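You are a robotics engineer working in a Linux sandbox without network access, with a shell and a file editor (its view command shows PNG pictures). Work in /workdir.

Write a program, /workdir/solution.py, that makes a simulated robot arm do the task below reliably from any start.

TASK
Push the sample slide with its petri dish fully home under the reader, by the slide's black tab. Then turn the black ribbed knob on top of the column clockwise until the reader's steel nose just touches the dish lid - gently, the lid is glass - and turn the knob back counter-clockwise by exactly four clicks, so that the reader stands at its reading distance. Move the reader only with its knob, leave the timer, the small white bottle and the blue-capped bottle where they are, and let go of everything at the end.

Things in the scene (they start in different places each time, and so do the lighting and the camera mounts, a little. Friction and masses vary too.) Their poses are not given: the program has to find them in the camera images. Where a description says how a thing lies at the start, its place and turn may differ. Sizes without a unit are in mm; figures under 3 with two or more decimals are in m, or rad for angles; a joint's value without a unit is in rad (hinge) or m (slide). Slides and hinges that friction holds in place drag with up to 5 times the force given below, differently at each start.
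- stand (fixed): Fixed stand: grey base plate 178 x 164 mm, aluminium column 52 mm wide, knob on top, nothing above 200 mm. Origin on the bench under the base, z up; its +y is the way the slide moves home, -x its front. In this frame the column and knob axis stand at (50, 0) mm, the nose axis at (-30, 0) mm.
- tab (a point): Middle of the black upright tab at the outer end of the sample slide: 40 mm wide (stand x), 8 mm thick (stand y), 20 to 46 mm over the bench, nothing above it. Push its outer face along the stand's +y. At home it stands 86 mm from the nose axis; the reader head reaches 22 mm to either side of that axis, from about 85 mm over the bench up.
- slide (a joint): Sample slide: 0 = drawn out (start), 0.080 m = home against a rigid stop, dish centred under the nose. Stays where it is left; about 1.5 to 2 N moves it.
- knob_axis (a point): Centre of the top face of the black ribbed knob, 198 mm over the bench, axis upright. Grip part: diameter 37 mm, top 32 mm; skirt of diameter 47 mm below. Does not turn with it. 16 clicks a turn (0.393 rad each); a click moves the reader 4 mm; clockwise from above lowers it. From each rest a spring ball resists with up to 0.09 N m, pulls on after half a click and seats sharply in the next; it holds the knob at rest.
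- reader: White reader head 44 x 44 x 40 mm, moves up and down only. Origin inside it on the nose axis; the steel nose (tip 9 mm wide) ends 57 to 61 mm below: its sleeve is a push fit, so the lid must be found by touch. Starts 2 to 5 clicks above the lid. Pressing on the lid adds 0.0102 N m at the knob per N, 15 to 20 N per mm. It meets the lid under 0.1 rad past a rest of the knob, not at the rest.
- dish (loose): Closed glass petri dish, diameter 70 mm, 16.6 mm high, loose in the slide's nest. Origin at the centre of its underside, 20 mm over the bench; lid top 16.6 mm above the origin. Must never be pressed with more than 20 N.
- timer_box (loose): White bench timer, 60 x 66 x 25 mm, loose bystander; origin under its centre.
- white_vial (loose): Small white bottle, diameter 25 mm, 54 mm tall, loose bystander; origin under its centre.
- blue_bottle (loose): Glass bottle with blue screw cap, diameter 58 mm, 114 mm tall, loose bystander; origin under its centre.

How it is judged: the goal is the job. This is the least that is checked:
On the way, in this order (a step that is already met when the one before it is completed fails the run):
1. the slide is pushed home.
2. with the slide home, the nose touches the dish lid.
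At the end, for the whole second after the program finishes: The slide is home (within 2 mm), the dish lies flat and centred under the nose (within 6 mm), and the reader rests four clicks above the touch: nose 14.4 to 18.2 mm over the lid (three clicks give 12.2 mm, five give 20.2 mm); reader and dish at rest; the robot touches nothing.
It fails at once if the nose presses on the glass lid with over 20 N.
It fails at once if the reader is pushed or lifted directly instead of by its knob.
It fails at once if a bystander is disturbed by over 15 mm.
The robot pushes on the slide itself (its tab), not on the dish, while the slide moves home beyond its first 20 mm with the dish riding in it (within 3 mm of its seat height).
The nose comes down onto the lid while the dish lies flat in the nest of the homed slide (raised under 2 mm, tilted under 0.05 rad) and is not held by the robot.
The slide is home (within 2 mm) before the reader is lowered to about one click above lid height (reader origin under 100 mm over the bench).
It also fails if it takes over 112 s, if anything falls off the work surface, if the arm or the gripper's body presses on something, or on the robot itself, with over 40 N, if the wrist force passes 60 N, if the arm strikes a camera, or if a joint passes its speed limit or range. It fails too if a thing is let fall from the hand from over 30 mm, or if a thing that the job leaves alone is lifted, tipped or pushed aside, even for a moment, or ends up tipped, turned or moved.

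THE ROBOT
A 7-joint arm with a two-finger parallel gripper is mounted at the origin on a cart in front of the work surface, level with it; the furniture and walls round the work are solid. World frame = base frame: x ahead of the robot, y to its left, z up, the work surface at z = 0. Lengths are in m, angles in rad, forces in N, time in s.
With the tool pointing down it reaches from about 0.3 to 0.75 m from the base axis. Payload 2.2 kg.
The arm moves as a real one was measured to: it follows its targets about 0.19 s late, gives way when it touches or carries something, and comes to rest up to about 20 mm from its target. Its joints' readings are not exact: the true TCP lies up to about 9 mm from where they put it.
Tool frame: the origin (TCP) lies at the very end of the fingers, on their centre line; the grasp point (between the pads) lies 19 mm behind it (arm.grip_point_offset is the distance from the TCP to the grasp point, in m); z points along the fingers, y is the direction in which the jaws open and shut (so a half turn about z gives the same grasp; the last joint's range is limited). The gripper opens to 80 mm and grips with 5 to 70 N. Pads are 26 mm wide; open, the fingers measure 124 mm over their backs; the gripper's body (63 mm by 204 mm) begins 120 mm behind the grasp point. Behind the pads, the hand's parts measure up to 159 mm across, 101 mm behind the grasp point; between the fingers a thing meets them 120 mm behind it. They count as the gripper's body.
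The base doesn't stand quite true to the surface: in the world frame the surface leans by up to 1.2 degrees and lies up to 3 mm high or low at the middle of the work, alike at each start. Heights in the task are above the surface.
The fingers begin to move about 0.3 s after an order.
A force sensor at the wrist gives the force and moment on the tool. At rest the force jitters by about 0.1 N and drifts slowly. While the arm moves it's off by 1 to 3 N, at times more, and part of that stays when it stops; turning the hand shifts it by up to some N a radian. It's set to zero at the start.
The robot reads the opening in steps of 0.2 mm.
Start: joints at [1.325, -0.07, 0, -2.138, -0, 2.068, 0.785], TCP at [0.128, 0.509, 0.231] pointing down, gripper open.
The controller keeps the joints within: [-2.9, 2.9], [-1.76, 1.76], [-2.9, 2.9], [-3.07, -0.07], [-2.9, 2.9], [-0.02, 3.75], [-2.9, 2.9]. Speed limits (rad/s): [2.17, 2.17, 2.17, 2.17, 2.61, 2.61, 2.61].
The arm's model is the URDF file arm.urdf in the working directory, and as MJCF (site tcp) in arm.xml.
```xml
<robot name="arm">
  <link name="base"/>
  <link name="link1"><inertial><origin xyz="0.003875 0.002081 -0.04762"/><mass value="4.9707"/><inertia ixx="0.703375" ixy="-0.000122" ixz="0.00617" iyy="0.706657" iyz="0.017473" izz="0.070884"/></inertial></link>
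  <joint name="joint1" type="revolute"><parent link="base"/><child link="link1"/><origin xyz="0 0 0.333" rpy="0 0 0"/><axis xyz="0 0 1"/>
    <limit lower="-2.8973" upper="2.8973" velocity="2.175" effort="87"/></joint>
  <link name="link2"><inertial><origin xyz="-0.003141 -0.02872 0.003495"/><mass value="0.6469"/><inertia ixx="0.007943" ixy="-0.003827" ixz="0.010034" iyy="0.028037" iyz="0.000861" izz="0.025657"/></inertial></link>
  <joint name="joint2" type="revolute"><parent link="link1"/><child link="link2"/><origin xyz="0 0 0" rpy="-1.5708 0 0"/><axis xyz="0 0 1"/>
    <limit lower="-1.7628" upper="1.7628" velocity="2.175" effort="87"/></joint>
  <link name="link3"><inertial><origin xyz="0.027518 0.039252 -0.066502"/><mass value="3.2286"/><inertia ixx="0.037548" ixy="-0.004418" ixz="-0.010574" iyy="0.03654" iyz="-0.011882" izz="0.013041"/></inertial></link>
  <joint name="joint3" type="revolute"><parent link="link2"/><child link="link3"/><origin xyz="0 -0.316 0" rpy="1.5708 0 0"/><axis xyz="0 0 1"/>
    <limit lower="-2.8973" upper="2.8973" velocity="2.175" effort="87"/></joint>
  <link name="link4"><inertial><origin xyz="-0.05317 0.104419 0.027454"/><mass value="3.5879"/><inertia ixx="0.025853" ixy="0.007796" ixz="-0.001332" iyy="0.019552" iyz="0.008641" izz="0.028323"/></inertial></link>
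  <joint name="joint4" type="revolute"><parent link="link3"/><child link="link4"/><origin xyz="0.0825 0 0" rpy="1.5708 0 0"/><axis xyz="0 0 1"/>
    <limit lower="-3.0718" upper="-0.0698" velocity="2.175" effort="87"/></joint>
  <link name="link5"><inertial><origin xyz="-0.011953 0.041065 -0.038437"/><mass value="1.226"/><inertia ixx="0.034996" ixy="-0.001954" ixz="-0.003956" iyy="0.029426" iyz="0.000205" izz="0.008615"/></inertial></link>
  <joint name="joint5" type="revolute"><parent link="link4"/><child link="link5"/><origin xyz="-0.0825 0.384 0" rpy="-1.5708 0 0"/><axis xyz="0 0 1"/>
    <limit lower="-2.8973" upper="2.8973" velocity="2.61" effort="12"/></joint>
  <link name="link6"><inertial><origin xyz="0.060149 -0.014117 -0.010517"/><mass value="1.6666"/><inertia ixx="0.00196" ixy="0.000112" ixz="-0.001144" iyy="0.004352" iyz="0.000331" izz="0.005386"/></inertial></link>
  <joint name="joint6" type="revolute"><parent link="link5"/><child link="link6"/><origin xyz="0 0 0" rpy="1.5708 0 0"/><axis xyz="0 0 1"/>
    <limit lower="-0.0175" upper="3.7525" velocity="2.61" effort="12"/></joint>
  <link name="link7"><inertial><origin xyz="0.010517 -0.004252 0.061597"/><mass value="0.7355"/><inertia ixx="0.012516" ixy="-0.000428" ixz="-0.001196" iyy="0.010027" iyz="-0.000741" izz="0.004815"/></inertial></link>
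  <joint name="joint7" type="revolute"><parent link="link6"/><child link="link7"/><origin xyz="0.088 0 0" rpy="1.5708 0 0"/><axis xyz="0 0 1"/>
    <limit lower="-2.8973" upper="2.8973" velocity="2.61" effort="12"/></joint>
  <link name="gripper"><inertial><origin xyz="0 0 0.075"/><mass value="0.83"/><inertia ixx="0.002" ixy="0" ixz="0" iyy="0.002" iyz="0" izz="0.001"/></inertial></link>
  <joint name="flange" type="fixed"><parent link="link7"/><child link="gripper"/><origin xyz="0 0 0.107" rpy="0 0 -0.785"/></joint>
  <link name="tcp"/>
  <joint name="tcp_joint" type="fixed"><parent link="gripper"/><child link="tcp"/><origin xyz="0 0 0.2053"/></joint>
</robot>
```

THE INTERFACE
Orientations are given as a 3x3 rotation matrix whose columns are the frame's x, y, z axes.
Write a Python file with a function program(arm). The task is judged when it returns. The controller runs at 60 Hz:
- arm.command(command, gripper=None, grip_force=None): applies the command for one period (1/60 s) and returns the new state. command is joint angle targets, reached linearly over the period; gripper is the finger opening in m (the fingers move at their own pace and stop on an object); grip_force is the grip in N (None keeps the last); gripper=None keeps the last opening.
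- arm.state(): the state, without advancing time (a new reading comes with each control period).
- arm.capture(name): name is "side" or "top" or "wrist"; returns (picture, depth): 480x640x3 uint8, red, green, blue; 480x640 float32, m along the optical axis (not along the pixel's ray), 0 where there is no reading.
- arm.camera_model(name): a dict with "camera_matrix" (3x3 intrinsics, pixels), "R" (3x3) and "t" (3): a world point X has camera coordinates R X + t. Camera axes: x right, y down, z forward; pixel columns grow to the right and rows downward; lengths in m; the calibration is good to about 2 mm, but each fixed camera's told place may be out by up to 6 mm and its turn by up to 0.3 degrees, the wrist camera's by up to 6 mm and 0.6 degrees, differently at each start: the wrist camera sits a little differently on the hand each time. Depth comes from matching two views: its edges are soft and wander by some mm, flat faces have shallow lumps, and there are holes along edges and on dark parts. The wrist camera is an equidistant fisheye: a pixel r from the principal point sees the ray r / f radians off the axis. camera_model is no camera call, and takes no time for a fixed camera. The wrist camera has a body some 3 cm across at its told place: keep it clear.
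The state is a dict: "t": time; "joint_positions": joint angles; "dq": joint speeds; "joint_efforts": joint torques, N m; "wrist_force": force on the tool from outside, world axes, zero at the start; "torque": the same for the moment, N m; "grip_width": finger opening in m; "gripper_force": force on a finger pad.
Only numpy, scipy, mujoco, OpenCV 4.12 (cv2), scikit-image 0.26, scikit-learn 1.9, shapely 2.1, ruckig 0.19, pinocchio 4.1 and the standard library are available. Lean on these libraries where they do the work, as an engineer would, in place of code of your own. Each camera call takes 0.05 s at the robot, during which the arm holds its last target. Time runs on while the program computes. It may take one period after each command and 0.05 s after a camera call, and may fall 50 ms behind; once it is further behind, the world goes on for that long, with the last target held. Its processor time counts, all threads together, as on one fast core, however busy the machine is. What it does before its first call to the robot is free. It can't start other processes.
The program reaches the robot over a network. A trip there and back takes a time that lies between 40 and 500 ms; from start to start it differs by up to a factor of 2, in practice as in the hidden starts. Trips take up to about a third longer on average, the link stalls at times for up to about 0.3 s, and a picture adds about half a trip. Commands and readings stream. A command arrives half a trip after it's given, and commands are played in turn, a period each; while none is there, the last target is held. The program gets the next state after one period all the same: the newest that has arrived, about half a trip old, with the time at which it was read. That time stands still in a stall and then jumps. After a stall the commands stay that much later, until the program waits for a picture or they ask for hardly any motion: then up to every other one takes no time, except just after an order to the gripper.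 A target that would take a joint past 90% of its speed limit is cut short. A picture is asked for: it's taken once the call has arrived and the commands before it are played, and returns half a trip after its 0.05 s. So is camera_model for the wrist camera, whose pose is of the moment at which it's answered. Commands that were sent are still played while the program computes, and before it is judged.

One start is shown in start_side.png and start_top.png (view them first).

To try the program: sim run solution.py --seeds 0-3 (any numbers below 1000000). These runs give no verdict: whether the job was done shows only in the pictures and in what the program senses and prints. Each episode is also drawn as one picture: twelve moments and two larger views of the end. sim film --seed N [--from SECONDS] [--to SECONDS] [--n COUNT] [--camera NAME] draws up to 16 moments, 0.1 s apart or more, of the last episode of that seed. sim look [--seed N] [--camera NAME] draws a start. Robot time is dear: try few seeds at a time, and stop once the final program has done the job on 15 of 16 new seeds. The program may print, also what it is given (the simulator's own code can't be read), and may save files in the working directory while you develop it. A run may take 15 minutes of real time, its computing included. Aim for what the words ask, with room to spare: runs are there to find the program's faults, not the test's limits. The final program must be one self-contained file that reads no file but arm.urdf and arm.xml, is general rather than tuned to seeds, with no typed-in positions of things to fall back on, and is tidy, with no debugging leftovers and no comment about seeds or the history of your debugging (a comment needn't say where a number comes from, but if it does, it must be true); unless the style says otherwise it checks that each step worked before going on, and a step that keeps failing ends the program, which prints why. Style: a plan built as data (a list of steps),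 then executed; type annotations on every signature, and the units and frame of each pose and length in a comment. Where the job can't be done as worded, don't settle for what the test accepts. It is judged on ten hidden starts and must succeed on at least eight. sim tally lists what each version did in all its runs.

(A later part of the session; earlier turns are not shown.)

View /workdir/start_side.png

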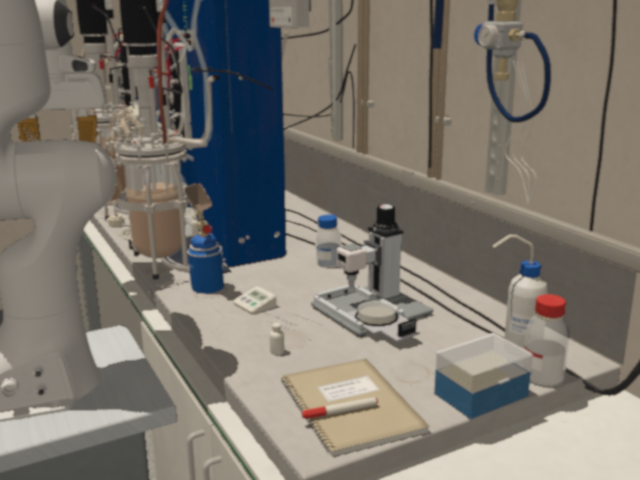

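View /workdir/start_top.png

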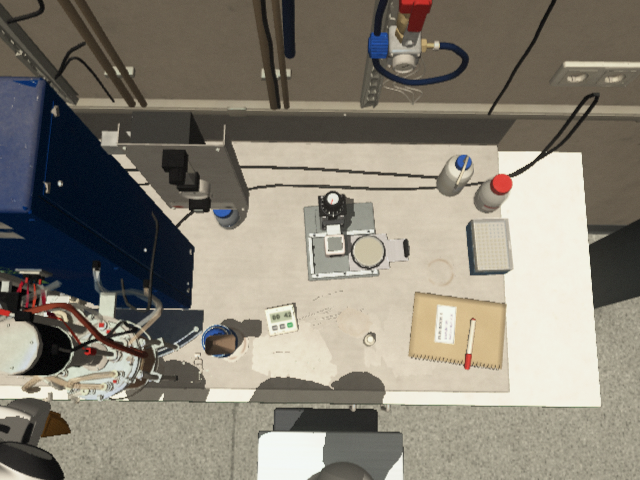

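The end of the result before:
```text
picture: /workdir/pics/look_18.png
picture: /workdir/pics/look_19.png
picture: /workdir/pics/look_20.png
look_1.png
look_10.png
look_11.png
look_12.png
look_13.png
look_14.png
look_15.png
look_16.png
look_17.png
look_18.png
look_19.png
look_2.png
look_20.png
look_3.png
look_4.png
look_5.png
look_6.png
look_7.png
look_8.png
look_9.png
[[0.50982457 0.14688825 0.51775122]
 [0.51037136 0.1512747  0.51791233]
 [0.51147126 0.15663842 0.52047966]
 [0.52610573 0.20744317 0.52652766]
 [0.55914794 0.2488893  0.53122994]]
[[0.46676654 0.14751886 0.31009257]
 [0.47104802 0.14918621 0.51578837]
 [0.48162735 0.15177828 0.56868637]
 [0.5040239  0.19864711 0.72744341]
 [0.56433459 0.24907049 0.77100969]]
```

```bash
cd /workdir; python3 - <<'E'
import cv2,numpy as np
I=[cv2.imread(f'pics/look_{i}.png')[140:380,190:540] for i in range(1,21)]
cv2.imwrite('dev/a.png',np.vstack([np.hstack(I[i*5:i*5+5]) for i in range(4)]))
E
```

View /workdir/dev/a.png

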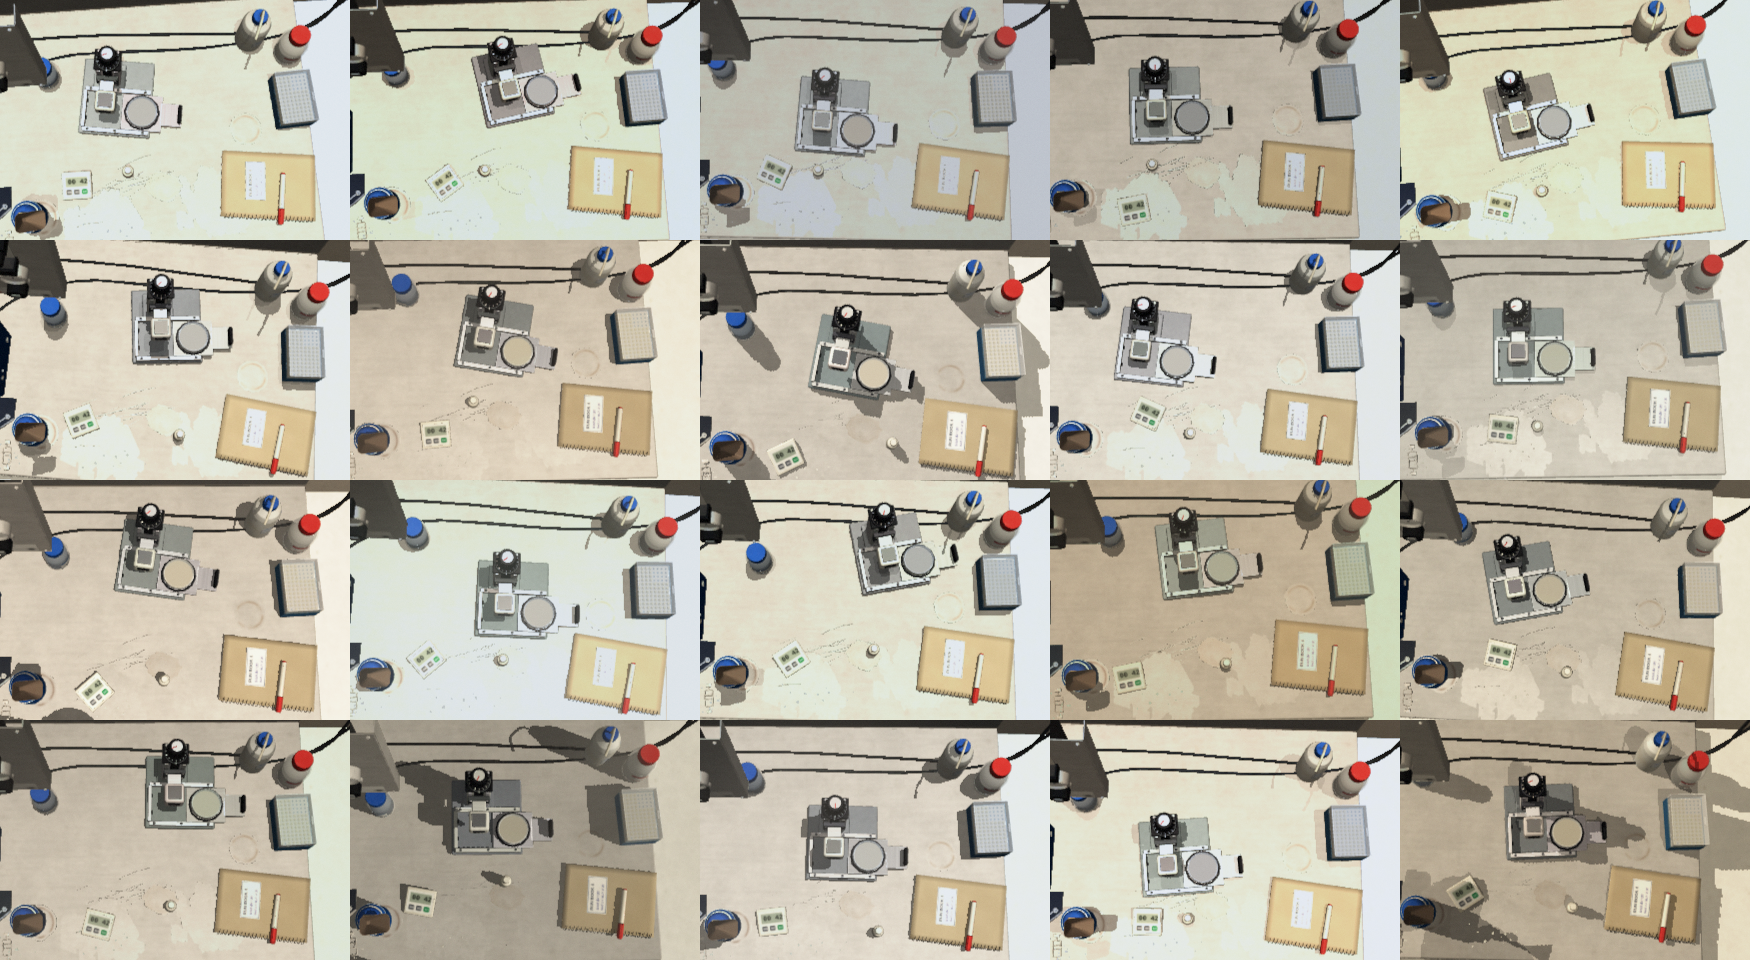

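```bash
cd /workdir; cat > dev/base.py <<'E'
"""Push the sample slide home, touch the dish lid with the reader, back off four clicks.

Units are m, rad, s, N and N m throughout. Frames:
  world: the robot's base frame, z up.
  stand: origin on the bench under the base plate, z up, +y the way the slide moves home.
  tool:  origin at the fingertips (TCP), z along the fingers, y the way the jaws open.
"""
from __future__ import annotations

from dataclasses import dataclass, field
from typing import Any, Callable

import cv2
import mujoco
import numpy as np
from scipy import ndimage, optimize
from scipy.spatial.transform import Rotation

Array = np.ndarray

PERIOD = 1 / 60  # s
UP = np.array([0.0, 0.0, 1.0])

# The apparatus. Points are in m in the stand frame, sizes in m.
KNOB_TOP = np.array([0.050, 0.0, 0.198])
KNOB_DIAMETER = 0.037
CAP_RADIUS = 0.013  # the white cap on the knob
TAB_TOP_OUT = np.array([-0.030, -0.166, 0.046])  # middle of the tab's top, slide drawn out
SLIDE_TRAVEL = 0.080
CLICK = 2 * np.pi / 16  # rad

ELBOW_Y = -0.14  # m, world: swings the forearm clear of the fittings over the left of the bench
ELBOW_OUT_JOINTS = np.array([-0.9, 0.3, 0.9, -2.0, -0.3, 2.2, 1.0])  # rad, first guess for the IK


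class StepFailed(Exception):
    """A step did not have the effect it should have had."""


@dataclass(frozen=True)
class Pose:
    """A frame in the world: origin p (m) and axes as the columns of R."""
    p: Array
    R: Array

    def to_world(self, points: Array) -> Array:
        return points @ self.R.T + self.p

    def to_local(self, points: Array) -> Array:
        return (points - self.p) @ self.R

    def shifted(self, shift: Array) -> Pose:
        return Pose(self.p + shift, self.R)  # shift: m, world


def turn(axis: str, angle: float) -> Array:
    return Rotation.from_euler(axis, angle).as_matrix()


def pointing_down(yaw: float) -> Array:
    """Tool axes with z down and x at `yaw` (rad) from the parent frame's x."""
    return turn("z", yaw) @ turn("x", np.pi)


def ease(duration: float) -> Array:
    """Minimum-jerk progress from 0 to 1, one value per control period."""
    s = np.linspace(0, 1, max(2, round(duration / PERIOD)) + 1)[1:]
    return s**3 * (10 - 15 * s + 6 * s**2)


class Kinematics:
    def __init__(self) -> None:
        self.model = mujoco.MjModel.from_xml_path("arm.xml")
        self.data = mujoco.MjData(self.model)
        self.tcp = self.model.site("tcp").id
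        self.elbow = self.model.body("link4").id

    def forward(self, joints: Array) -> Pose:
        self.data.qpos[:] = joints
        mujoco.mj_kinematics(self.model, self.data)
        return Pose(self.data.site_xpos[self.tcp].copy(),
                    self.data.site_xmat[self.tcp].reshape(3, 3).copy())

    def inverse(self, goal: Pose, guess: Array) -> Array:
        """Joints (rad) that put the tool at `goal` and the elbow at ELBOW_Y."""
        joints = guess.copy()
        linear, angular, elbow = np.zeros((3, 3, 7))
        for _ in range(60):
            pose = self.forward(joints)
            error = np.r_[goal.p - pose.p, cv2.Rodrigues(goal.R @ pose.R.T)[0].ravel(),
                          ELBOW_Y - self.data.xpos[self.elbow, 1]]
            if np.abs(error).max() < 2e-5:
                low, high = self.model.jnt_range.T
                if np.all((joints > low + 0.06) & (joints < high - 0.06)):
                    return joints
                break
            mujoco.mj_comPos(self.model, self.data)
            mujoco.mj_jacSite(self.model, self.data, linear, angular, self.tcp)
            mujoco.mj_jacBody(self.model, self.data, elbow, None, self.elbow)
            step = np.linalg.solve(np.vstack([linear, angular, elbow[1]]), error)
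            joints += step * min(1.0, 0.3 / np.abs(step).max())
        raise StepFailed(f"the arm cannot reach {goal.p.round(3)}")


@dataclass(frozen=True)
class View:
    """One picture with its depth (m along the optical axis) and the camera's world pose."""
    colour: Array
    depth: Array
    intrinsics: Array
    camera: Pose
    fisheye: bool

    def pixels(self, points: Array) -> Array:
        """(column, row) at which world points (m) appear."""
        local = self.camera.to_local(points)
        plane = local[..., :2] / local[..., 2:]
        if self.fisheye:
            radius = np.linalg.norm(plane, axis=-1, keepdims=True) + 1e-12
            plane = plane * np.arctan(radius) / radius
        return plane * self.intrinsics[0, 0] + self.intrinsics[:2, 2]

    def sample(self, points: Array) -> Array:
        """Colours seen at a 2-D grid of world points (m)."""
        return cv2.remap(self.colour, self.pixels(points).astype(np.float32), None, cv2.INTER_LINEAR)

    def cloud(self, stride: int) -> Array:
        """World points (m) of every `stride`-th pixel that has a depth."""
        rows, columns = stride * np.array(np.nonzero(self.depth[::stride, ::stride]))
        plane = (np.c_[columns, rows] - self.intrinsics[:2, 2]) / self.intrinsics[0, 0]
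        if self.fisheye:
            radius = np.linalg.norm(plane, axis=1, keepdims=True) + 1e-12
            plane = plane * np.tan(radius) / radius
        return self.camera.to_world(np.c_[plane, np.ones(len(plane))] * self.depth[rows, columns, None])
E
cat > dev/clear.py <<'E'
import sys;sys.path.insert(0,'dev')
import base;from base import *
import pickle,glob
from scipy.spatial import cKDTree
def view(t,f=False):
    im,dp,m=t;return View(im.astype('f4'),dp,m['camera_matrix'],Pose(-m['R'].T@m['t'],m['R'].T),f)
C=[]
for f in sorted(glob.glob('dev/g_*.pkl')):
    d=pickle.load(open(f,'rb'))
    for n in ['top','side']:
        v=view(d[n]);dp=v.depth; bad=(cv2.dilate(dp,np.ones((5,5)))-cv2.erode(dp,np.ones((5,5))))>.06; dp[bad]=0
        c=v.cloud(1);C.append(c)
        b=c[(abs(c[:,2])<.015)&(c[:,0]>.3)&(c[:,0]<.75)&(abs(c[:,1])<.25)]
        for _ in range(4):
            A=np.c_[b[:,0]-.55,b[:,1],np.ones(len(b))];w=np.linalg.lstsq(A,b[:,2],rcond=None)[0];b=b[abs(A@w-b[:,2])<.006]
        print(n,w.round(4))
C=np.vstack(C);C=C[(C[:,2]>.26)&(C[:,0]>.25)];T=cKDTree(C)
k=Kinematics()
S=[(5,[0,.055,0],.06),(5,[0,.075,0],.06),(5,[0,0,-.22],.06),(5,[0,.05,-.18],.05),(5,[0,.09,-.08],.035),(6,[0,0,0],.06),(6,[.08,.03,0],.06),(6,[.08,-.01,0],.06),(7,[0,0,.07],.05),(7,[0,0,.13],.11),(4,[0,0,0],.1)]
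for ey in [-.09,-.14,-.18]:
  base.ELBOW_Y=ey
  for x,y in [(.52,.09),(.6,.09),(.67,.09),(.67,-.09),(.52,-.09)]:
    o=[]
    for z in [.175,.22,.26]:
        q=k.inverse(Pose(np.array([x,y,z]),pointing_down(0)),ELBOW_OUT_JOINTS);k.forward(q)
        o.append(min((round(T.query(k.data.xpos[b]+k.data.xmat[b].reshape(3,3)@c)[0]-r,3),b) for b,c,r in S))
    print(ey,x,y,o,q.round(2))
E
python3 dev/clear.py
```

```text
top [-0.0022 -0.0055  0.0009]
side [-0.0012 -0.0106 -0.0005]
top [ 0.0018 -0.0184  0.0044]
side [ 0.0085 -0.018  -0.0021]
top [-0.0025 -0.0162  0.0004]
side [-0.0088 -0.0175 -0.0031]
top [ 0.0033 -0.01    0.0068]
side [ 0.0049 -0.0094  0.0073]
-0.09 0.52 0.09 [(0.001, 6), (-0.009, 6), (-0.009, 6)] [-1.56  0.36  1.86 -2.06 -0.37  1.93  1.24]
-0.09 0.6 0.09 [(-0.003, 5), (-0.025, 5), (-0.03, 5)] [-0.98  0.47  1.34 -1.76 -0.48  1.84  1.25]
-0.09 0.67 0.09 [(0.007, 5), (-0.013, 5), (-0.016, 5)] [-0.7   0.72  1.21 -1.41 -0.67  1.68  1.28]
-0.09 0.67 -0.09 [(0.017, 7), (0.01, 7), (-0.013, 7)] [-0.72  0.49  0.76 -1.44 -0.34  1.8   0.84]
-0.09 0.52 -0.09 [(0.129, 5), (0.12, 5), (0.117, 5)] [-1.98  0.29  1.9  -2.07 -0.3   1.96  0.84]
-0.14 0.52 0.09 [(0.002, 6), (-0.007, 6), (-0.008, 6)] [-1.43  0.56  1.81 -2.05 -0.57  1.85  1.38]
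-0.14 0.6 0.09 [(0.009, 5), (-0.011, 5), (-0.015, 5)] [-1.04  0.72  1.53 -1.73 -0.73  1.72  1.4 ]
Traceback (most recent call last):
  File "/workdir/dev/clear.py", line 25, in <module>
    q=k.inverse(Pose(np.array([x,y,z]),pointing_down(0)),ELBOW_OUT_JOINTS);k.forward(q)
  File "/workdir/dev/base.py", line 102, in inverse
    raise StepFailed(f"the arm cannot reach {goal.p.round(3)}")
base.StepFailed: the arm cannot reach [0.67 0.09 0.26]
```

```bash
cd /workdir; cat > dev/grab2.py <<'E'
import pickle
def program(arm):
    im,dp=arm.capture('top'); m=arm.camera_model('top'); n='%d'%(abs(m['t'][0])*1e7); print(n)
    pickle.dump((im,dp,m),open('/workdir/dev/t_%s.pkl'%n,'wb'))
E
sim run dev/grab2.py --seeds 4-23 | grep -E '^seed|^    [0-9]' | paste - - | awk '{print $2,$NF}' | tr -d : | while read s n; do mv dev/t_$n.pkl dev/top_$s.pkl; done
python3 - <<'E'
import cv2,numpy as np
a=cv2.imread('start_side.png')[0:120,230:390];b=cv2.imread('start_top.png')[100:220,100:260];c=cv2.imread('start_side.png')[0:240,400:640]
cv2.imwrite('dev/a.png',np.hstack([cv2.resize(a,None,fx=4,fy=4),cv2.resize(b,None,fx=4,fy=4),cv2.resize(c,None,fx=2,fy=2)]))
E
cat >> dev/base.py <<'E'


def rectify(view: View, plane: Pose, reach: float, cell: float) -> Array:
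    """Picture of the plane's z = 0 within `reach` (m) of its origin, `cell` m a pixel; axes x, y."""
    ticks = np.arange(-round(reach / cell), round(reach / cell) + 1) * cell
    grid = np.stack(np.meshgrid(ticks, ticks, [0.0], indexing="ij"), axis=-1)[:, :, 0]
    return view.sample(plane.to_world(grid))


def find_bench(cloud: Array) -> Pose:
    """The work surface as a frame in the world, with its origin in the middle of the reachable part."""
    reach = np.linalg.norm(cloud[:, :2], axis=1)
    points = cloud[(np.abs(cloud[:, 2]) < 0.02) & (reach > 0.3) & (reach < 0.75) & (cloud[:, 0] > 0.85 * reach)]
    if len(points) < 500:
        raise StepFailed("the bench is not in the picture")
    middle = points[:, :2].mean(axis=0)
    design = np.c_[points[:, :2] - middle, np.ones(len(points))]
    fit = optimize.least_squares(lambda w: design @ w - points[:, 2], np.zeros(3), lambda w: design.copy(),
                                 loss="cauchy", f_scale=0.003).x
    return Pose(np.r_[middle, fit[2]], Rotation.from_rotvec([fit[1], -fit[0], 0]).as_matrix())


def find_knob(view: View, plane: Pose, reach: float, cell: float, cloud: Array | None = None) -> Array:
    """World point (m) of the white cap within the black knob, searched for in `plane`."""
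    grey = rectify(view, plane, reach, cell).max(axis=2)
    half = round(KNOB_DIAMETER / 2 / cell)
    radius = np.hypot(*np.mgrid[-half:half + 1, -half:half + 1]) * cell
    disc = np.clip((CAP_RADIUS - radius) / cell + 0.5, 0, 1).astype(np.float32)
    score = np.pad(cv2.matchTemplate(grey, disc, cv2.TM_CCOEFF_NORMED), half)
    middle = len(score) // 2
    if cloud is not None:
        local = plane.to_local(cloud)
        local = local[np.abs(local[:, 2]) < 0.025]
        count = np.histogram2d(local[:, 0], local[:, 1], len(score), [[-reach, reach]] * 2)[0]
        score *= ndimage.uniform_filter(count, 2 * half) * (2 * half)**2 > 8
    best = np.unravel_index(score.argmax(), score.shape)
    if score[best] < 0.5:
        raise StepFailed("the knob is not in the picture")
    DBG['knob']=score[best]; s2=score.copy(); s2[max(0,best[0]-half):best[0]+half,max(0,best[1]-half):best[1]+half]=0; DBG['second']=s2.max()
    return plane.to_world(np.r_[(np.array(best) - middle) * cell, 0.0])


def find_stand(view: View) -> Pose:
    """The stand's frame in the world, from its knob and the bearing of the drawn-out tab."""
    cloud = view.cloud(2)
    bench = find_bench(cloud[::3])
    knob = find_knob(view, bench.shifted(bench.R[:, 2] * KNOB_TOP[2]), 0.30, 0.0015, cloud)
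    yaws = np.arange(-0.8, 0.8, 0.004)
    axes = bench.R @ Rotation.from_euler("z", yaws[:, None]).as_matrix()
    across = np.arange(-0.027, 0.0271, 0.001)  # m, stand x, from the tab's middle
    line = TAB_TOP_OUT - KNOB_TOP + np.outer(across, [1, 0, 0])
    template = np.where(np.abs(across) < 0.020, 0.0, 1.0)
    template = template / template.sum() - (1 - template) / (1 - template).sum()
    contrast = np.max([np.log(view.sample(knob + (line + [0, along, 0]) @ axes.transpose(0, 2, 1)).mean(axis=2) + 10)
                       @ template for along in (-0.003, 0.0, 0.003)], axis=0)
    DBG['tab']=contrast.max(); DBG['tab2']=contrast[abs(yaws-yaws[contrast.argmax()])>.15].max()
    if contrast.max() < 0.4:
        raise StepFailed("the slide's tab is not in the picture")
    best = axes[contrast.argmax()]
    return Pose(knob - best @ KNOB_TOP, best)
DBG={}
E
cat > dev/t1.py <<'E'
import sys;sys.path.insert(0,'dev')
from base import *
import pickle,time
def view(t,f=False):
    im,dp,m=t;return View(im.astype('f4'),dp,m['camera_matrix'],Pose(-m['R'].T@m['t'],m['R'].T),f)
if __name__=='__main__':
  I=[];J=[]
  for s in range(4,24):
    v=view(pickle.load(open(f'dev/top_{s}.pkl','rb')));t=time.time()
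    S=find_stand(v);print(s,S.to_world(KNOB_TOP).round(3),round(np.arctan2(S.R[1,0],S.R[0,0]),3),S.R[:,2].round(3),{k:round(float(x),2) for k,x in DBG.items()},round(time.time()-t,2))
    a=rectify(v,Pose(S.to_world(TAB_TOP_OUT),S.R),.15,.001)[::-1,::-1].copy();cv2.rectangle(a,(146,130),(154,170),(255,0,0));I.append(a[20:240,:200])
    J.append(rectify(v,Pose(S.to_world(np.array([0,-.05,.012])),S.R),.15,.0005)[::-1,::-1])
  cv2.imwrite('dev/b.png',np.hstack([np.vstack([np.hstack(I[i*5:i*5+5]) for i in range(4)]),np.pad(np.mean(J,0),((0,279),(0,0),(0,0)))])[...,::-1])
E
python3 dev/t1.py
```

View /workdir/dev/a.png

View /workdir/dev/b.png

```text
4 [0.646 0.057 0.193] -0.168 [-0.002  0.011  1.   ] {'knob': 0.7, 'second': 0.56, 'tab': 1.54, 'tab2': 0.33} 0.08
5 [ 0.651 -0.028  0.201] 0.18 [0.002 0.011 1.   ] {'knob': 0.71, 'second': 0.55, 'tab': 1.77, 'tab2': 0.29} 0.07
6 [0.57  0.03  0.201] -0.068 [-0.004  0.016  1.   ] {'knob': 0.73, 'second': 0.64, 'tab': 0.87, 'tab2': 0.09} 0.07
7 [0.593 0.056 0.204] 0.004 [-0.007  0.011  1.   ] {'knob': 0.74, 'second': 0.44, 'tab': 1.69, 'tab2': 0.05} 0.04
8 [0.583 0.053 0.205] 0.132 [0.    0.012 1.   ] {'knob': 0.72, 'second': 0.64, 'tab': 1.96, 'tab2': 0.07} 0.04
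9 [ 0.664 -0.014  0.201] 0.068 [-0.005  0.011  1.   ] {'knob': 0.68, 'second': 0.65, 'tab': 1.82, 'tab2': 0.38} 0.04
10 [ 0.628 -0.02   0.206] -0.212 [-0.001  0.008  1.   ] {'knob': 0.8, 'second': 0.48, 'tab': 1.21, 'tab2': 0.34} 0.04
11 [ 0.597 -0.004  0.198] -0.172 [0.002 0.012 1.   ] {'knob': 0.71, 'second': 0.4, 'tab': 1.58, 'tab2': 0.38} 0.05
12 [0.608 0.099 0.193] -0.116 [-0.003  0.01   1.   ] {'knob': 0.75, 'second': 0.61, 'tab': 1.84, 'tab2': 0.11} 0.05
13 [0.587 0.059 0.206] -0.008 [-0.004  0.008  1.   ] {'knob': 0.78, 'second': 0.48, 'tab': 1.08, 'tab2': 0.08} 0.05
14 [ 0.69  -0.009  0.195] -0.148 [0.002 0.015 1.   ] {'knob': 0.7, 'second': 0.62, 'tab': 1.6, 'tab2': 0.33} 0.04
15 [ 0.577 -0.018  0.205] 0.008 [0.002 0.01  1.   ] {'knob': 0.7, 'second': 0.6, 'tab': 0.93, 'tab2': 0.03} 0.04
16 [ 0.671 -0.08   0.207] 0.188 [-0.003  0.014  1.   ] {'knob': 0.7, 'second': 0.57, 'tab': 2.07, 'tab2': 0.52} 0.04
17 [0.648 0.022 0.196] 0.096 [-0.003  0.011  1.   ] {'knob': 0.74, 'second': 0.58, 'tab': 0.86, 'tab2': 0.28} 0.05
18 [0.61  0.093 0.188] 0.232 [-0.005  0.007  1.   ] {'knob': 0.74, 'second': 0.65, 'tab': 1.67, 'tab2': 0.07} 0.04
19 [ 0.697 -0.072  0.195] -0.044 [-0.006  0.016  1.   ] {'knob': 0.73, 'second': 0.53, 'tab': 2.1, 'tab2': 0.46} 0.05
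20 [0.62  0.007 0.204] -0.02 [0.    0.014 1.   ] {'knob': 0.73, 'second': 0.42, 'tab': 1.16, 'tab2': 0.16} 0.06
21 [0.588 0.007 0.204] -0.04 [-0.001  0.008  1.   ] {'knob': 0.73, 'second': 0.47, 'tab': 1.42, 'tab2': 0.09} 0.06
22 [0.544 0.06  0.201] 0.1 [0.   0.01 1.  ] {'knob': 0.76, 'second': 0.51, 'tab': 1.85, 'tab2': 0.1} 0.06
23 [ 0.606 -0.     0.203] 0.064 [-0.004  0.009  1.   ] {'knob': 0.77, 'second': 0.46, 'tab': 1.45, 'tab2': 0.2} 0.06
[ WARN:0@2.428] global loadsave.cpp:1063 imwrite_ Unsupported depth image for selected encoder is fallbacked to CV_8U.
```

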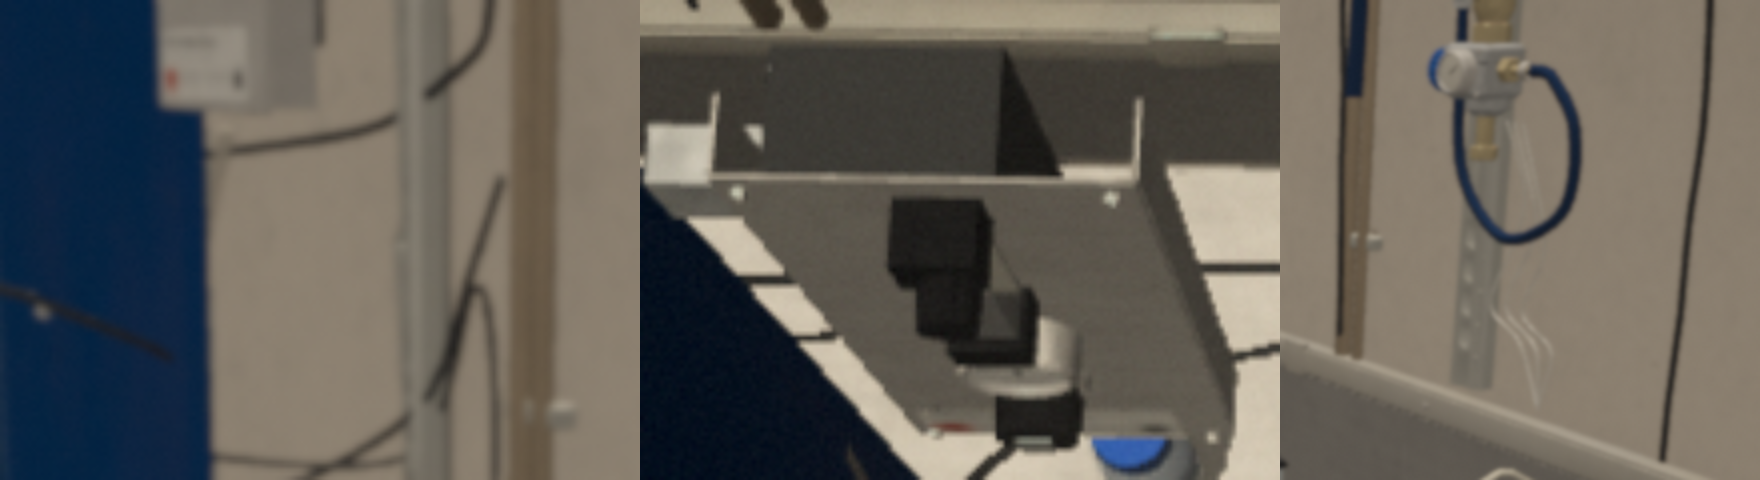

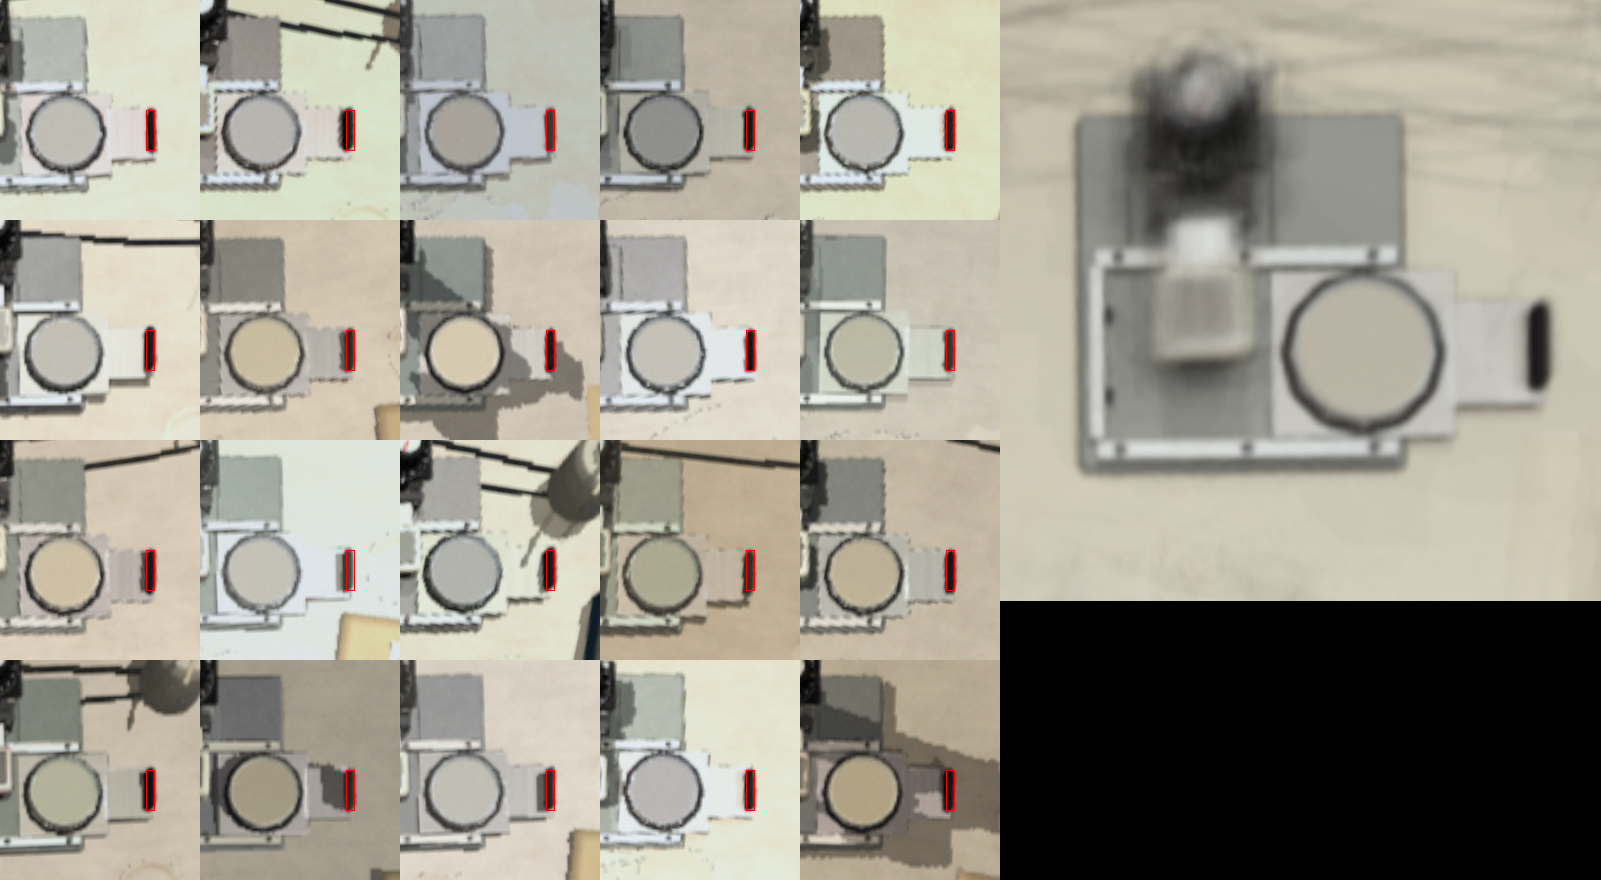

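```bash
cd /workdir; python3 - <<'E'
s=open('dev/base.py').read()
s=s.replace('''ELBOW_Y = -0.14  # m, world: swings the forearm clear of the fittings over the left of the bench
ELBOW_OUT_JOINTS = np.array([-0.9, 0.3, 0.9, -2.0, -0.3, 2.2, 1.0])  # rad, first guess for the IK''',
'''ELBOW_LEAN = 0.95  # rad, arm plane from upright: keeps the forearm off the fittings on the left
ELBOW_OUT_JOINTS = np.array([-1.2, 0.9, 1.5, -2.0, -0.9, 1.7, 1.4])  # rad, first guess for the IK''')
s=s.replace("and the elbow at ELBOW_Y","with the elbow leaning out by ELBOW_LEAN")
s=s.replace('''            error = np.r_[goal.p''','''            hinge = self.data.xmat[self.elbow].reshape(3, 3)[:, 2]
            error = np.r_[goal.p''')
s=s.replace("ELBOW_Y - self.data.xpos[self.elbow, 1]]","-np.sin(ELBOW_LEAN) - hinge[2]]")
s=s.replace("self.data, elbow, None, self.elbow)","self.data, None, elbow, self.elbow)\n            lean = elbow[0] * hinge[1] - elbow[1] * hinge[0]").replace("angular, elbow[1]]","angular, lean]")
open('dev/base.py','w').write(s)
E
cat > dev/clear.py <<'E'
import sys;sys.path.insert(0,'dev')
import base;from base import *
from t1 import view
import pickle,glob
for f in sorted(glob.glob('dev/g_*.pkl')):
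    d=pickle.load(open(f,'rb'))
    v=view(d['side']);W=v.cloud(1)
    k=(W[:,0]>.44)&(W[:,0]<.6)&(W[:,1]>.1)&(W[:,1]<.25)&(W[:,2]>.3)
    print(np.percentile(W[k],[1,99],axis=0).round(3).ravel(), [round(np.percentile(W[(W[:,0]>.7)&(abs(W[:,1])<.22)&(abs(W[:,2]-z)<.02),0],.3),3) for z in np.arange(.28,.58,.04)])
k=Kinematics()
def cyl(ax,c,r,a,b):
    t=np.linspace(0,6.28,40);P=[]
    for h in np.linspace(a,b,14): P.append(np.insert(np.c_[r*np.cos(t),r*np.sin(t)],ax,h,axis=1)+c)
    return np.vstack(P)
S=[(5,cyl(1,[0,0,0],.046,0,.125)),(6,cyl(1,[.088,0,0],.044,-.05,.08))]
lo=np.array([.51,.147,.517]);hi=np.array([.56,.3,.8])
def dist(P):
    q=np.maximum(lo-P,P-hi);return (np.linalg.norm(np.maximum(q,0),axis=1)+np.minimum(q.max(1),0)).min()
for ey in [.3,.7,.95,1.15]:
  base.ELBOW_LEAN=ey
  for x,y in [(.54,.1),(.61,.1),(.65,.1),(.61,.06),(.65,.06),(.7,.05),(.71,-.09)]:
    o=[]
    for z in [.175,.22]:
        q=k.inverse(Pose(np.array([x,y,z]),pointing_down(0)),ELBOW_OUT_JOINTS);k.forward(q)
        o.append([round(1000*dist(k.data.xpos[b]+c@k.data.xmat[b].reshape(3,3).T)) for b,c in S])
    print(ey,x,y,o,q.round(2),k.data.xpos[4].round(2))
E
python3 dev/clear.py
```

```text
Traceback (most recent call last):
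  File "/workdir/dev/clear.py", line 9, in <module>
    print(np.percentile(W[k],[1,99],axis=0).round(3).ravel(), [round(np.percentile(W[(W[:,0]>.7)&(abs(W[:,1])<.22)&(abs(W[:,2]-z)<.02),0],.3),3) for z in np.arange(.28,.58,.04)])
                                                                     ~~~~~~~~~~~~~^^^^^^^^^^^^^^^^^^^^^^^^^^^^^^^^^^^^^^^^^^^^^^^^^^^^^^^^^^^
IndexError: index -1 is out of bounds for axis 0 with size 0
```

```bash
cd /workdir; sed -i 's/np.arange(.28,.58,.04)/np.arange(.28,.5,.04)/; s/^    print(np.percentile(W\[k\]/    if k.any(): print(np.percentile(W[k]/' dev/clear.py; python3 dev/clear.py 2>&1 | sed 's/np.float64//g'
```

```text
[0.51  0.151 0.518 0.559 0.249 0.531] [(0.815), (0.815), (0.8), (0.797), (0.79), (0.763)]
[0.509 0.148 0.518 0.551 0.247 0.545] [(0.816), (0.812), (0.799), (0.8), (0.792), (0.755)]
[0.505 0.147 0.521 0.535 0.248 0.554] [(0.812), (0.815), (0.799), (0.801), (0.789), (0.759)]
[0.5   0.141 0.529 0.546 0.248 0.577] [(0.808), (0.809), (0.797), (0.794), (0.783), (0.762)]
0.3 0.54 0.1 [[40, 3], [34, 3]] [-1.3   0.3   1.57 -2.06 -0.34  2.04  1.21] [ 0.1  -0.07  0.63]
0.3 0.61 0.1 [[-9, 25], [-24, 25]] [-0.71  0.36  0.99 -1.79 -0.33  1.98  1.16] [ 0.16 -0.05  0.61]
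0.3 0.65 0.1 [[-16, 58], [-24, 58]] [-0.48  0.44  0.76 -1.61 -0.32  1.93  1.13] [ 0.19 -0.04  0.59]
0.3 0.61 0.06 [[-4, 56], [-19, 56]] [-0.82  0.35  1.02 -1.81 -0.33  1.98  1.1 ] [ 0.15 -0.06  0.61]
0.3 0.65 0.06 [[-12, 81], [-11, 81]] [-0.57  0.43  0.79 -1.64 -0.32  1.93  1.07] [ 0.19 -0.05  0.6 ]
0.3 0.7 0.05 [[4, 126], [2, 126]] [-0.36  0.57  0.58 -1.38 -0.31  1.85  1.02] [ 0.23 -0.04  0.56]
0.3 0.71 -0.09 [[119, 236], [117, 236]] [-0.51  0.61  0.54 -1.29 -0.31  1.82  0.81] [ 0.23 -0.08  0.55]
0.7 0.54 0.1 [[54, 3], [49, 3]] [-1.25  0.7   1.67 -2.02 -0.73  1.85  1.48] [ 0.14 -0.16  0.58]
0.7 0.61 0.1 [[1, 25], [-7, 25]] [-0.96  0.71  1.42 -1.76 -0.73  1.81  1.4 ] [ 0.19 -0.13  0.56]
0.7 0.65 0.1 [[-12, 58], [-24, 58]] [-0.79  0.74  1.27 -1.58 -0.72  1.78  1.35] [ 0.22 -0.11  0.55]
0.7 0.61 0.06 [[13, 57], [4, 57]] [-1.05  0.71  1.44 -1.78 -0.73  1.82  1.34] [ 0.18 -0.14  0.57]
0.7 0.65 0.06 [[5, 81], [-2, 81]] [-0.88  0.73  1.29 -1.61 -0.72  1.78  1.29] [ 0.21 -0.12  0.55]
0.7 0.7 0.05 [[23, 126], [21, 126]] [-0.67  0.8   1.12 -1.35 -0.71  1.72  1.21] [ 0.24 -0.1   0.53]
0.7 0.71 -0.09 [[139, 236], [138, 236]] [-0.8   0.82  1.07 -1.26 -0.71  1.7   0.99] [ 0.23 -0.13  0.52]
0.95 0.54 0.1 [[61, 3], [57, 3]] [-1.19  0.97  1.75 -2.   -0.96  1.67  1.61] [ 0.17 -0.2   0.52]
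0.95 0.61 0.1 [[10, 25], [2, 25]] [-0.98  0.95  1.58 -1.73 -0.96  1.66  1.52] [ 0.21 -0.17  0.52]
0.95 0.65 0.1 [[-9, 58], [-22, 58]] [-0.84  0.96  1.48 -1.56 -0.95  1.64  1.45] [ 0.24 -0.14  0.51]
0.95 0.61 0.06 [[27, 56], [19, 56]] [-1.06  0.95  1.59 -1.75 -0.96  1.66  1.46] [ 0.2  -0.18  0.52]
0.95 0.65 0.06 [[16, 81], [9, 81]] [-0.92  0.95  1.5  -1.58 -0.95  1.64  1.4 ] [ 0.22 -0.16  0.51]
0.95 0.7 0.05 [[30, 126], [28, 126]] [-0.74  0.98  1.37 -1.33 -0.95  1.6   1.3 ] [ 0.25 -0.12  0.5 ]
0.95 0.71 -0.09 [[146, 237], [145, 237]] [-0.88  0.99  1.33 -1.24 -0.95  1.58  1.07] [ 0.24 -0.16  0.49]
1.15 0.54 0.1 [[65, 3], [62, 3]] [-1.11  1.25  1.85 -1.97 -1.17  1.45  1.72] [ 0.2  -0.23  0.45]
1.15 0.61 0.1 [[15, 25], [7, 25]] [-0.95  1.18  1.73 -1.71 -1.16  1.48  1.6 ] [ 0.23 -0.19  0.47]
1.15 0.65 0.1 [[-4, 58], [-17, 58]] [-0.84  1.16  1.65 -1.54 -1.16  1.48  1.52] [ 0.25 -0.16  0.47]
1.15 0.61 0.06 [[35, 56], [29, 56]] [-1.03  1.18  1.74 -1.73 -1.16  1.48  1.54] [ 0.22 -0.2   0.47]
1.15 0.65 0.06 [[22, 81], [17, 81]] [-0.92  1.16  1.66 -1.56 -1.16  1.48  1.47] [ 0.24 -0.18  0.47]
1.15 0.7 0.05 [[33, 126], [32, 126]] [-0.76  1.15  1.56 -1.31 -1.16  1.47  1.36] [ 0.27 -0.14  0.46]
1.15 0.71 -0.09 [[150, 236], [149, 236]] [-0.9   1.15  1.53 -1.22 -1.16  1.46  1.13] [ 0.25 -0.18  0.46]
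```

```bash
cd /workdir; sed -i 's/ELBOW_LEAN = 0.95/ELBOW_LEAN = 1.05/' dev/base.py; cat > dev/e1_tail.py <<'E'
import pickle
TUCKED=np.array([0,-0.72,0,-2.7,0,1.98,0.785])
class Robot:
    def __init__(s,arm):
        s.kin=Kinematics();s.arm=arm;s.state=arm.state();s.target=s.state['joint_positions'].copy();s.log=[];s.tag='';s.views={};s.bias=np.zeros(7);s.g=None;s.gf=None
    def send(s,q):
        s.target=q;s.state=s.arm.command(q+s.bias,s.g,s.gf);s.g=None;s.log.append((s.tag,q.copy(),s.bias.copy(),s.state))
    def wait(s,t):
        for _ in range(round(t*60)):s.send(s.target)
    def joints(s,q,T):
        a=s.target
        for u in ease(T):s.send(a+u*(q-a))
    def line(s,g,T,lim=None):
        a=s.kin.forward(s.target);w=cv2.Rodrigues(g.R@a.R.T)[0];f0=s.state['wrist_force']
        for u in ease(T):
            s.send(s.kin.inverse(Pose(a.p+u*(g.p-a.p),cv2.Rodrigues(u*w)[0]@a.R),s.target))
            if lim and np.linalg.norm(s.state['wrist_force']-f0)>lim: print('lim');break
    def err(s):
        a=s.kin.forward(s.target);b=s.kin.forward(s.state['joint_positions'])
        print(s.tag,round(s.state['t'],2),((b.p-a.p)*1e3).round(1),((s.state['joint_positions']-s.target)*1e3).round(1),s.state['wrist_force'].round(1),s.state['torque'].round(3))
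    def settle(s,n):
        s.wait(.9);s.err()
        for _ in range(n):
            e=s.target-s.state['joint_positions'];b=s.bias.copy()
            for u in ease(.2): s.bias=b+u*e;s.send(s.target)
            s.wait(.8);s.err()
    def look(s,n,key):
        im,dp=s.arm.capture(n);m=s.arm.camera_model(n);s.state=s.arm.state();s.views[key]=((im,dp,m),s.state)
        return View(im.astype('f4'),dp,m['camera_matrix'],Pose(-m['R'].T@m['t'],m['R'].T),n=='wrist')
def program(arm):
    cv2.setNumThreads(1)
    r=Robot(arm);S=None
    try:
        S=find_stand(r.look('top','top'))
        q=TUCKED.copy();q[0]=r.target[0];r.joints(q,1.3)
        q=q.copy();q[0]=-.3;q[6]=-.9;r.joints(q,2.2)
        R=S.R@pointing_down(np.pi/2);P=lambda *p:Pose(S.to_world(np.array(p)),R)
        r.tag='hover';r.joints(r.kin.inverse(P(-.03,-.21,.10),ELBOW_OUT_JOINTS),2.5);r.settle(3);r.look('wrist','tab0')
        r.tag='down';r.line(P(-.03,-.21,.032),1.2,8);r.settle(2);r.look('wrist','tab1');r.look('side','s1')
        r.tag='push';r.line(P(-.03,-.085,.032),5,16);r.settle(0);r.look('wrist','tab2');r.look('side','s2')
        r.tag='back';r.line(P(-.03,-.13,.035),1);r.line(P(-.03,-.13,.19),1.5);r.line(P(.05,-.08,.19),1.2);r.settle(1);r.look('wrist','k0')
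        r.tag='in';r.line(P(.05,0,.182),1.5,8);r.settle(3);r.look('wrist','k1');r.look('side','s3')
        for i in range(2):
            q=r.target.copy();q[6]+=1.0;r.joints(q,1);r.settle(0);r.look('wrist','k%d'%(i+2))
    finally:
        pickle.dump((r.log,r.views,(S.p,S.R)),open('/workdir/dev/e1.pkl','wb'))
E
cat dev/base.py dev/e1_tail.py > dev/e1.py; python3 - <<'E'
import sys;sys.path.insert(0,'dev')
from e1 import *
k=Kinematics();print(k.forward(TUCKED).p)
a=TUCKED.copy();a[0]=-.3;a[6]=-.9
for p in [(.42,-.1),(.42,-.28),(.64,-.28),(.64,-.1)]:
  b=k.inverse(Pose(np.r_[p,.1],pointing_down(np.pi/2)),ELBOW_OUT_JOINTS);print(b.round(2),[k.forward(a+u*(b-a)).p.round(2).tolist() for u in (.25,.5,.75)])
E
sim run dev/e1.py --seeds 0
```

```text
[3.26779598e-01 5.23179112e-06 2.35572990e-01]
[-1.91  1.07  1.73 -2.5  -1.14  1.88 -0.23] [[0.24, -0.17, 0.13], [0.2, -0.16, 0.04], [0.26, -0.09, -0.0]]
[-2.04  1.05  1.6  -2.26 -1.14  1.87 -0.63] [[0.26, -0.19, 0.15], [0.24, -0.21, 0.06], [0.3, -0.2, 0.01]]
[-1.27  1.12  1.3  -1.49 -1.09  1.77 -0.68] [[0.36, -0.17, 0.21], [0.45, -0.18, 0.15], [0.56, -0.19, 0.1]]
[-1.18  1.08  1.38 -1.73 -1.1   1.81 -0.34] [[0.35, -0.15, 0.19], [0.42, -0.14, 0.12], [0.52, -0.09, 0.07]]
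seed 0: ran (42.0 s)
  peaks (forces smoothed over 0.04 s; joint_speed as a share of its limit): {'wrist_N': 19.75, 'joint_speed': 0.67}
  printed:
    hover 7.17 [-4.5 -1.  -6. ] [  0.3 -15.9 -19.1   1.2  19.5  12.2 -31.8] [-0.5  0.3 -0.2] [-0.069  0.006 -0.004]
    hover 8.18 [ 2.8 -0.6  1.1] [ 0.3 -7.8 -1.6  1.2  2.2 12.2 -0.8] [-0.1  0.2  0. ] [-0.045  0.043  0.001]
    hover 9.17 [3.  0.3 0.6] [ 0.3 -1.  -1.6  1.2  0.4 10.7 -0.7] [-0.3 -0.1  0.1] [-0.057  0.055 -0.004]
    hover 10.18 [ 0.1 -0.6 -0.3] [ 0.3 -0.5 -1.6  1.2  0.3  0.8 -0.7] [ 0.  -0.2  0.2] [-0.056  0.021  0.   ]
    down 12.9 [-5.9 -0.7  3.4] [ -2.8  21.   20.6   4.7  -1.6 -52.7   1.4] [-0.1  0.3  0.3] [-0.038 -0.02  -0.004]
    down 13.88 [ 1.8  2.3 -0.5] [-1.5 21.   3.3  3.8 -4.3 -6.6  1.4] [-0.1 -0.  -0.1] [-0.068  0.027  0.001]
    down 14.89 [ 1.6  3.  -0.6] [-1.5 21.   3.3  2.5 -4.3 -5.9  1.4] [-0.3 -0.1  0.3] [-0.071  0.03   0.004]
    push 21.72 [ 1.3  1.3 -5.2] [  4.8  17.6 -13.4   7.1  -6.3   4.4  -6.2] [ 0.4 -0.2  0.3] [-0.144 -0.093  0.015]
    back 27.38 [ 7.9  8.4 -4. ] [ -6.8  13.3  -0.1 -27.9 -26.5  48.2  14.9] [-0.1  0.2 -0.1] [-0.055  0.087 -0.002]
    back 28.41 [ 0.8 -2.4 -1.4] [ -3.7   1.8  -0.1  -6.2 -12.3   4.   14.9] [-0.1  0.1  0.2] [-0.019  0.022 -0.004]
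    in 31.64 [-1.8 -3.5  0.6] [ -0.2   3.3   4.7   0.8  -7.7 -16.6   0.3] [-0.3  0.1 -0.1] [-0.013 -0.01  -0.001]
    in 32.65 [-2.4 -3.2  0.2] [ -0.2   3.3   3.9   0.9  -5.3 -16.6   0.3] [-0.1 -0.   0.1] [-0.017 -0.012  0.001]
    in 33.64 [-1.7 -1.2  0.1] [-0.   3.2  2.3  1.  -0.5 -9.6  0.3] [ 0.1  0.1 -0. ] [-0.028 -0.013 -0.003]
    in 34.65 [0.2 0.  0.2] [ 0.6  0.2  0.   1.1  0.1 -0.5  0.3] [-0.1 -0.1  0.2] [-0.039  0.005 -0.   ]
    in 37.49 [ 0.5 -0.1  0.4] [ 2.5 -4.  -1.3  1.8  0.2 -0.3 -1.1] [ 0.2 -0.6  0.1] [ 0.013  0.028 -0.003]
    in 39.98 [ 0.5 -0.9  0.3] [ 2.9 -7.6 -2.8  1.9  0.2 -0.3 -1.1] [ 0.3 -0.5  0.2] [ 0.101 -0.004 -0.01 ]
seed 0 drawn, picture: /workdir/pics/film_25_0.png
1 run
```

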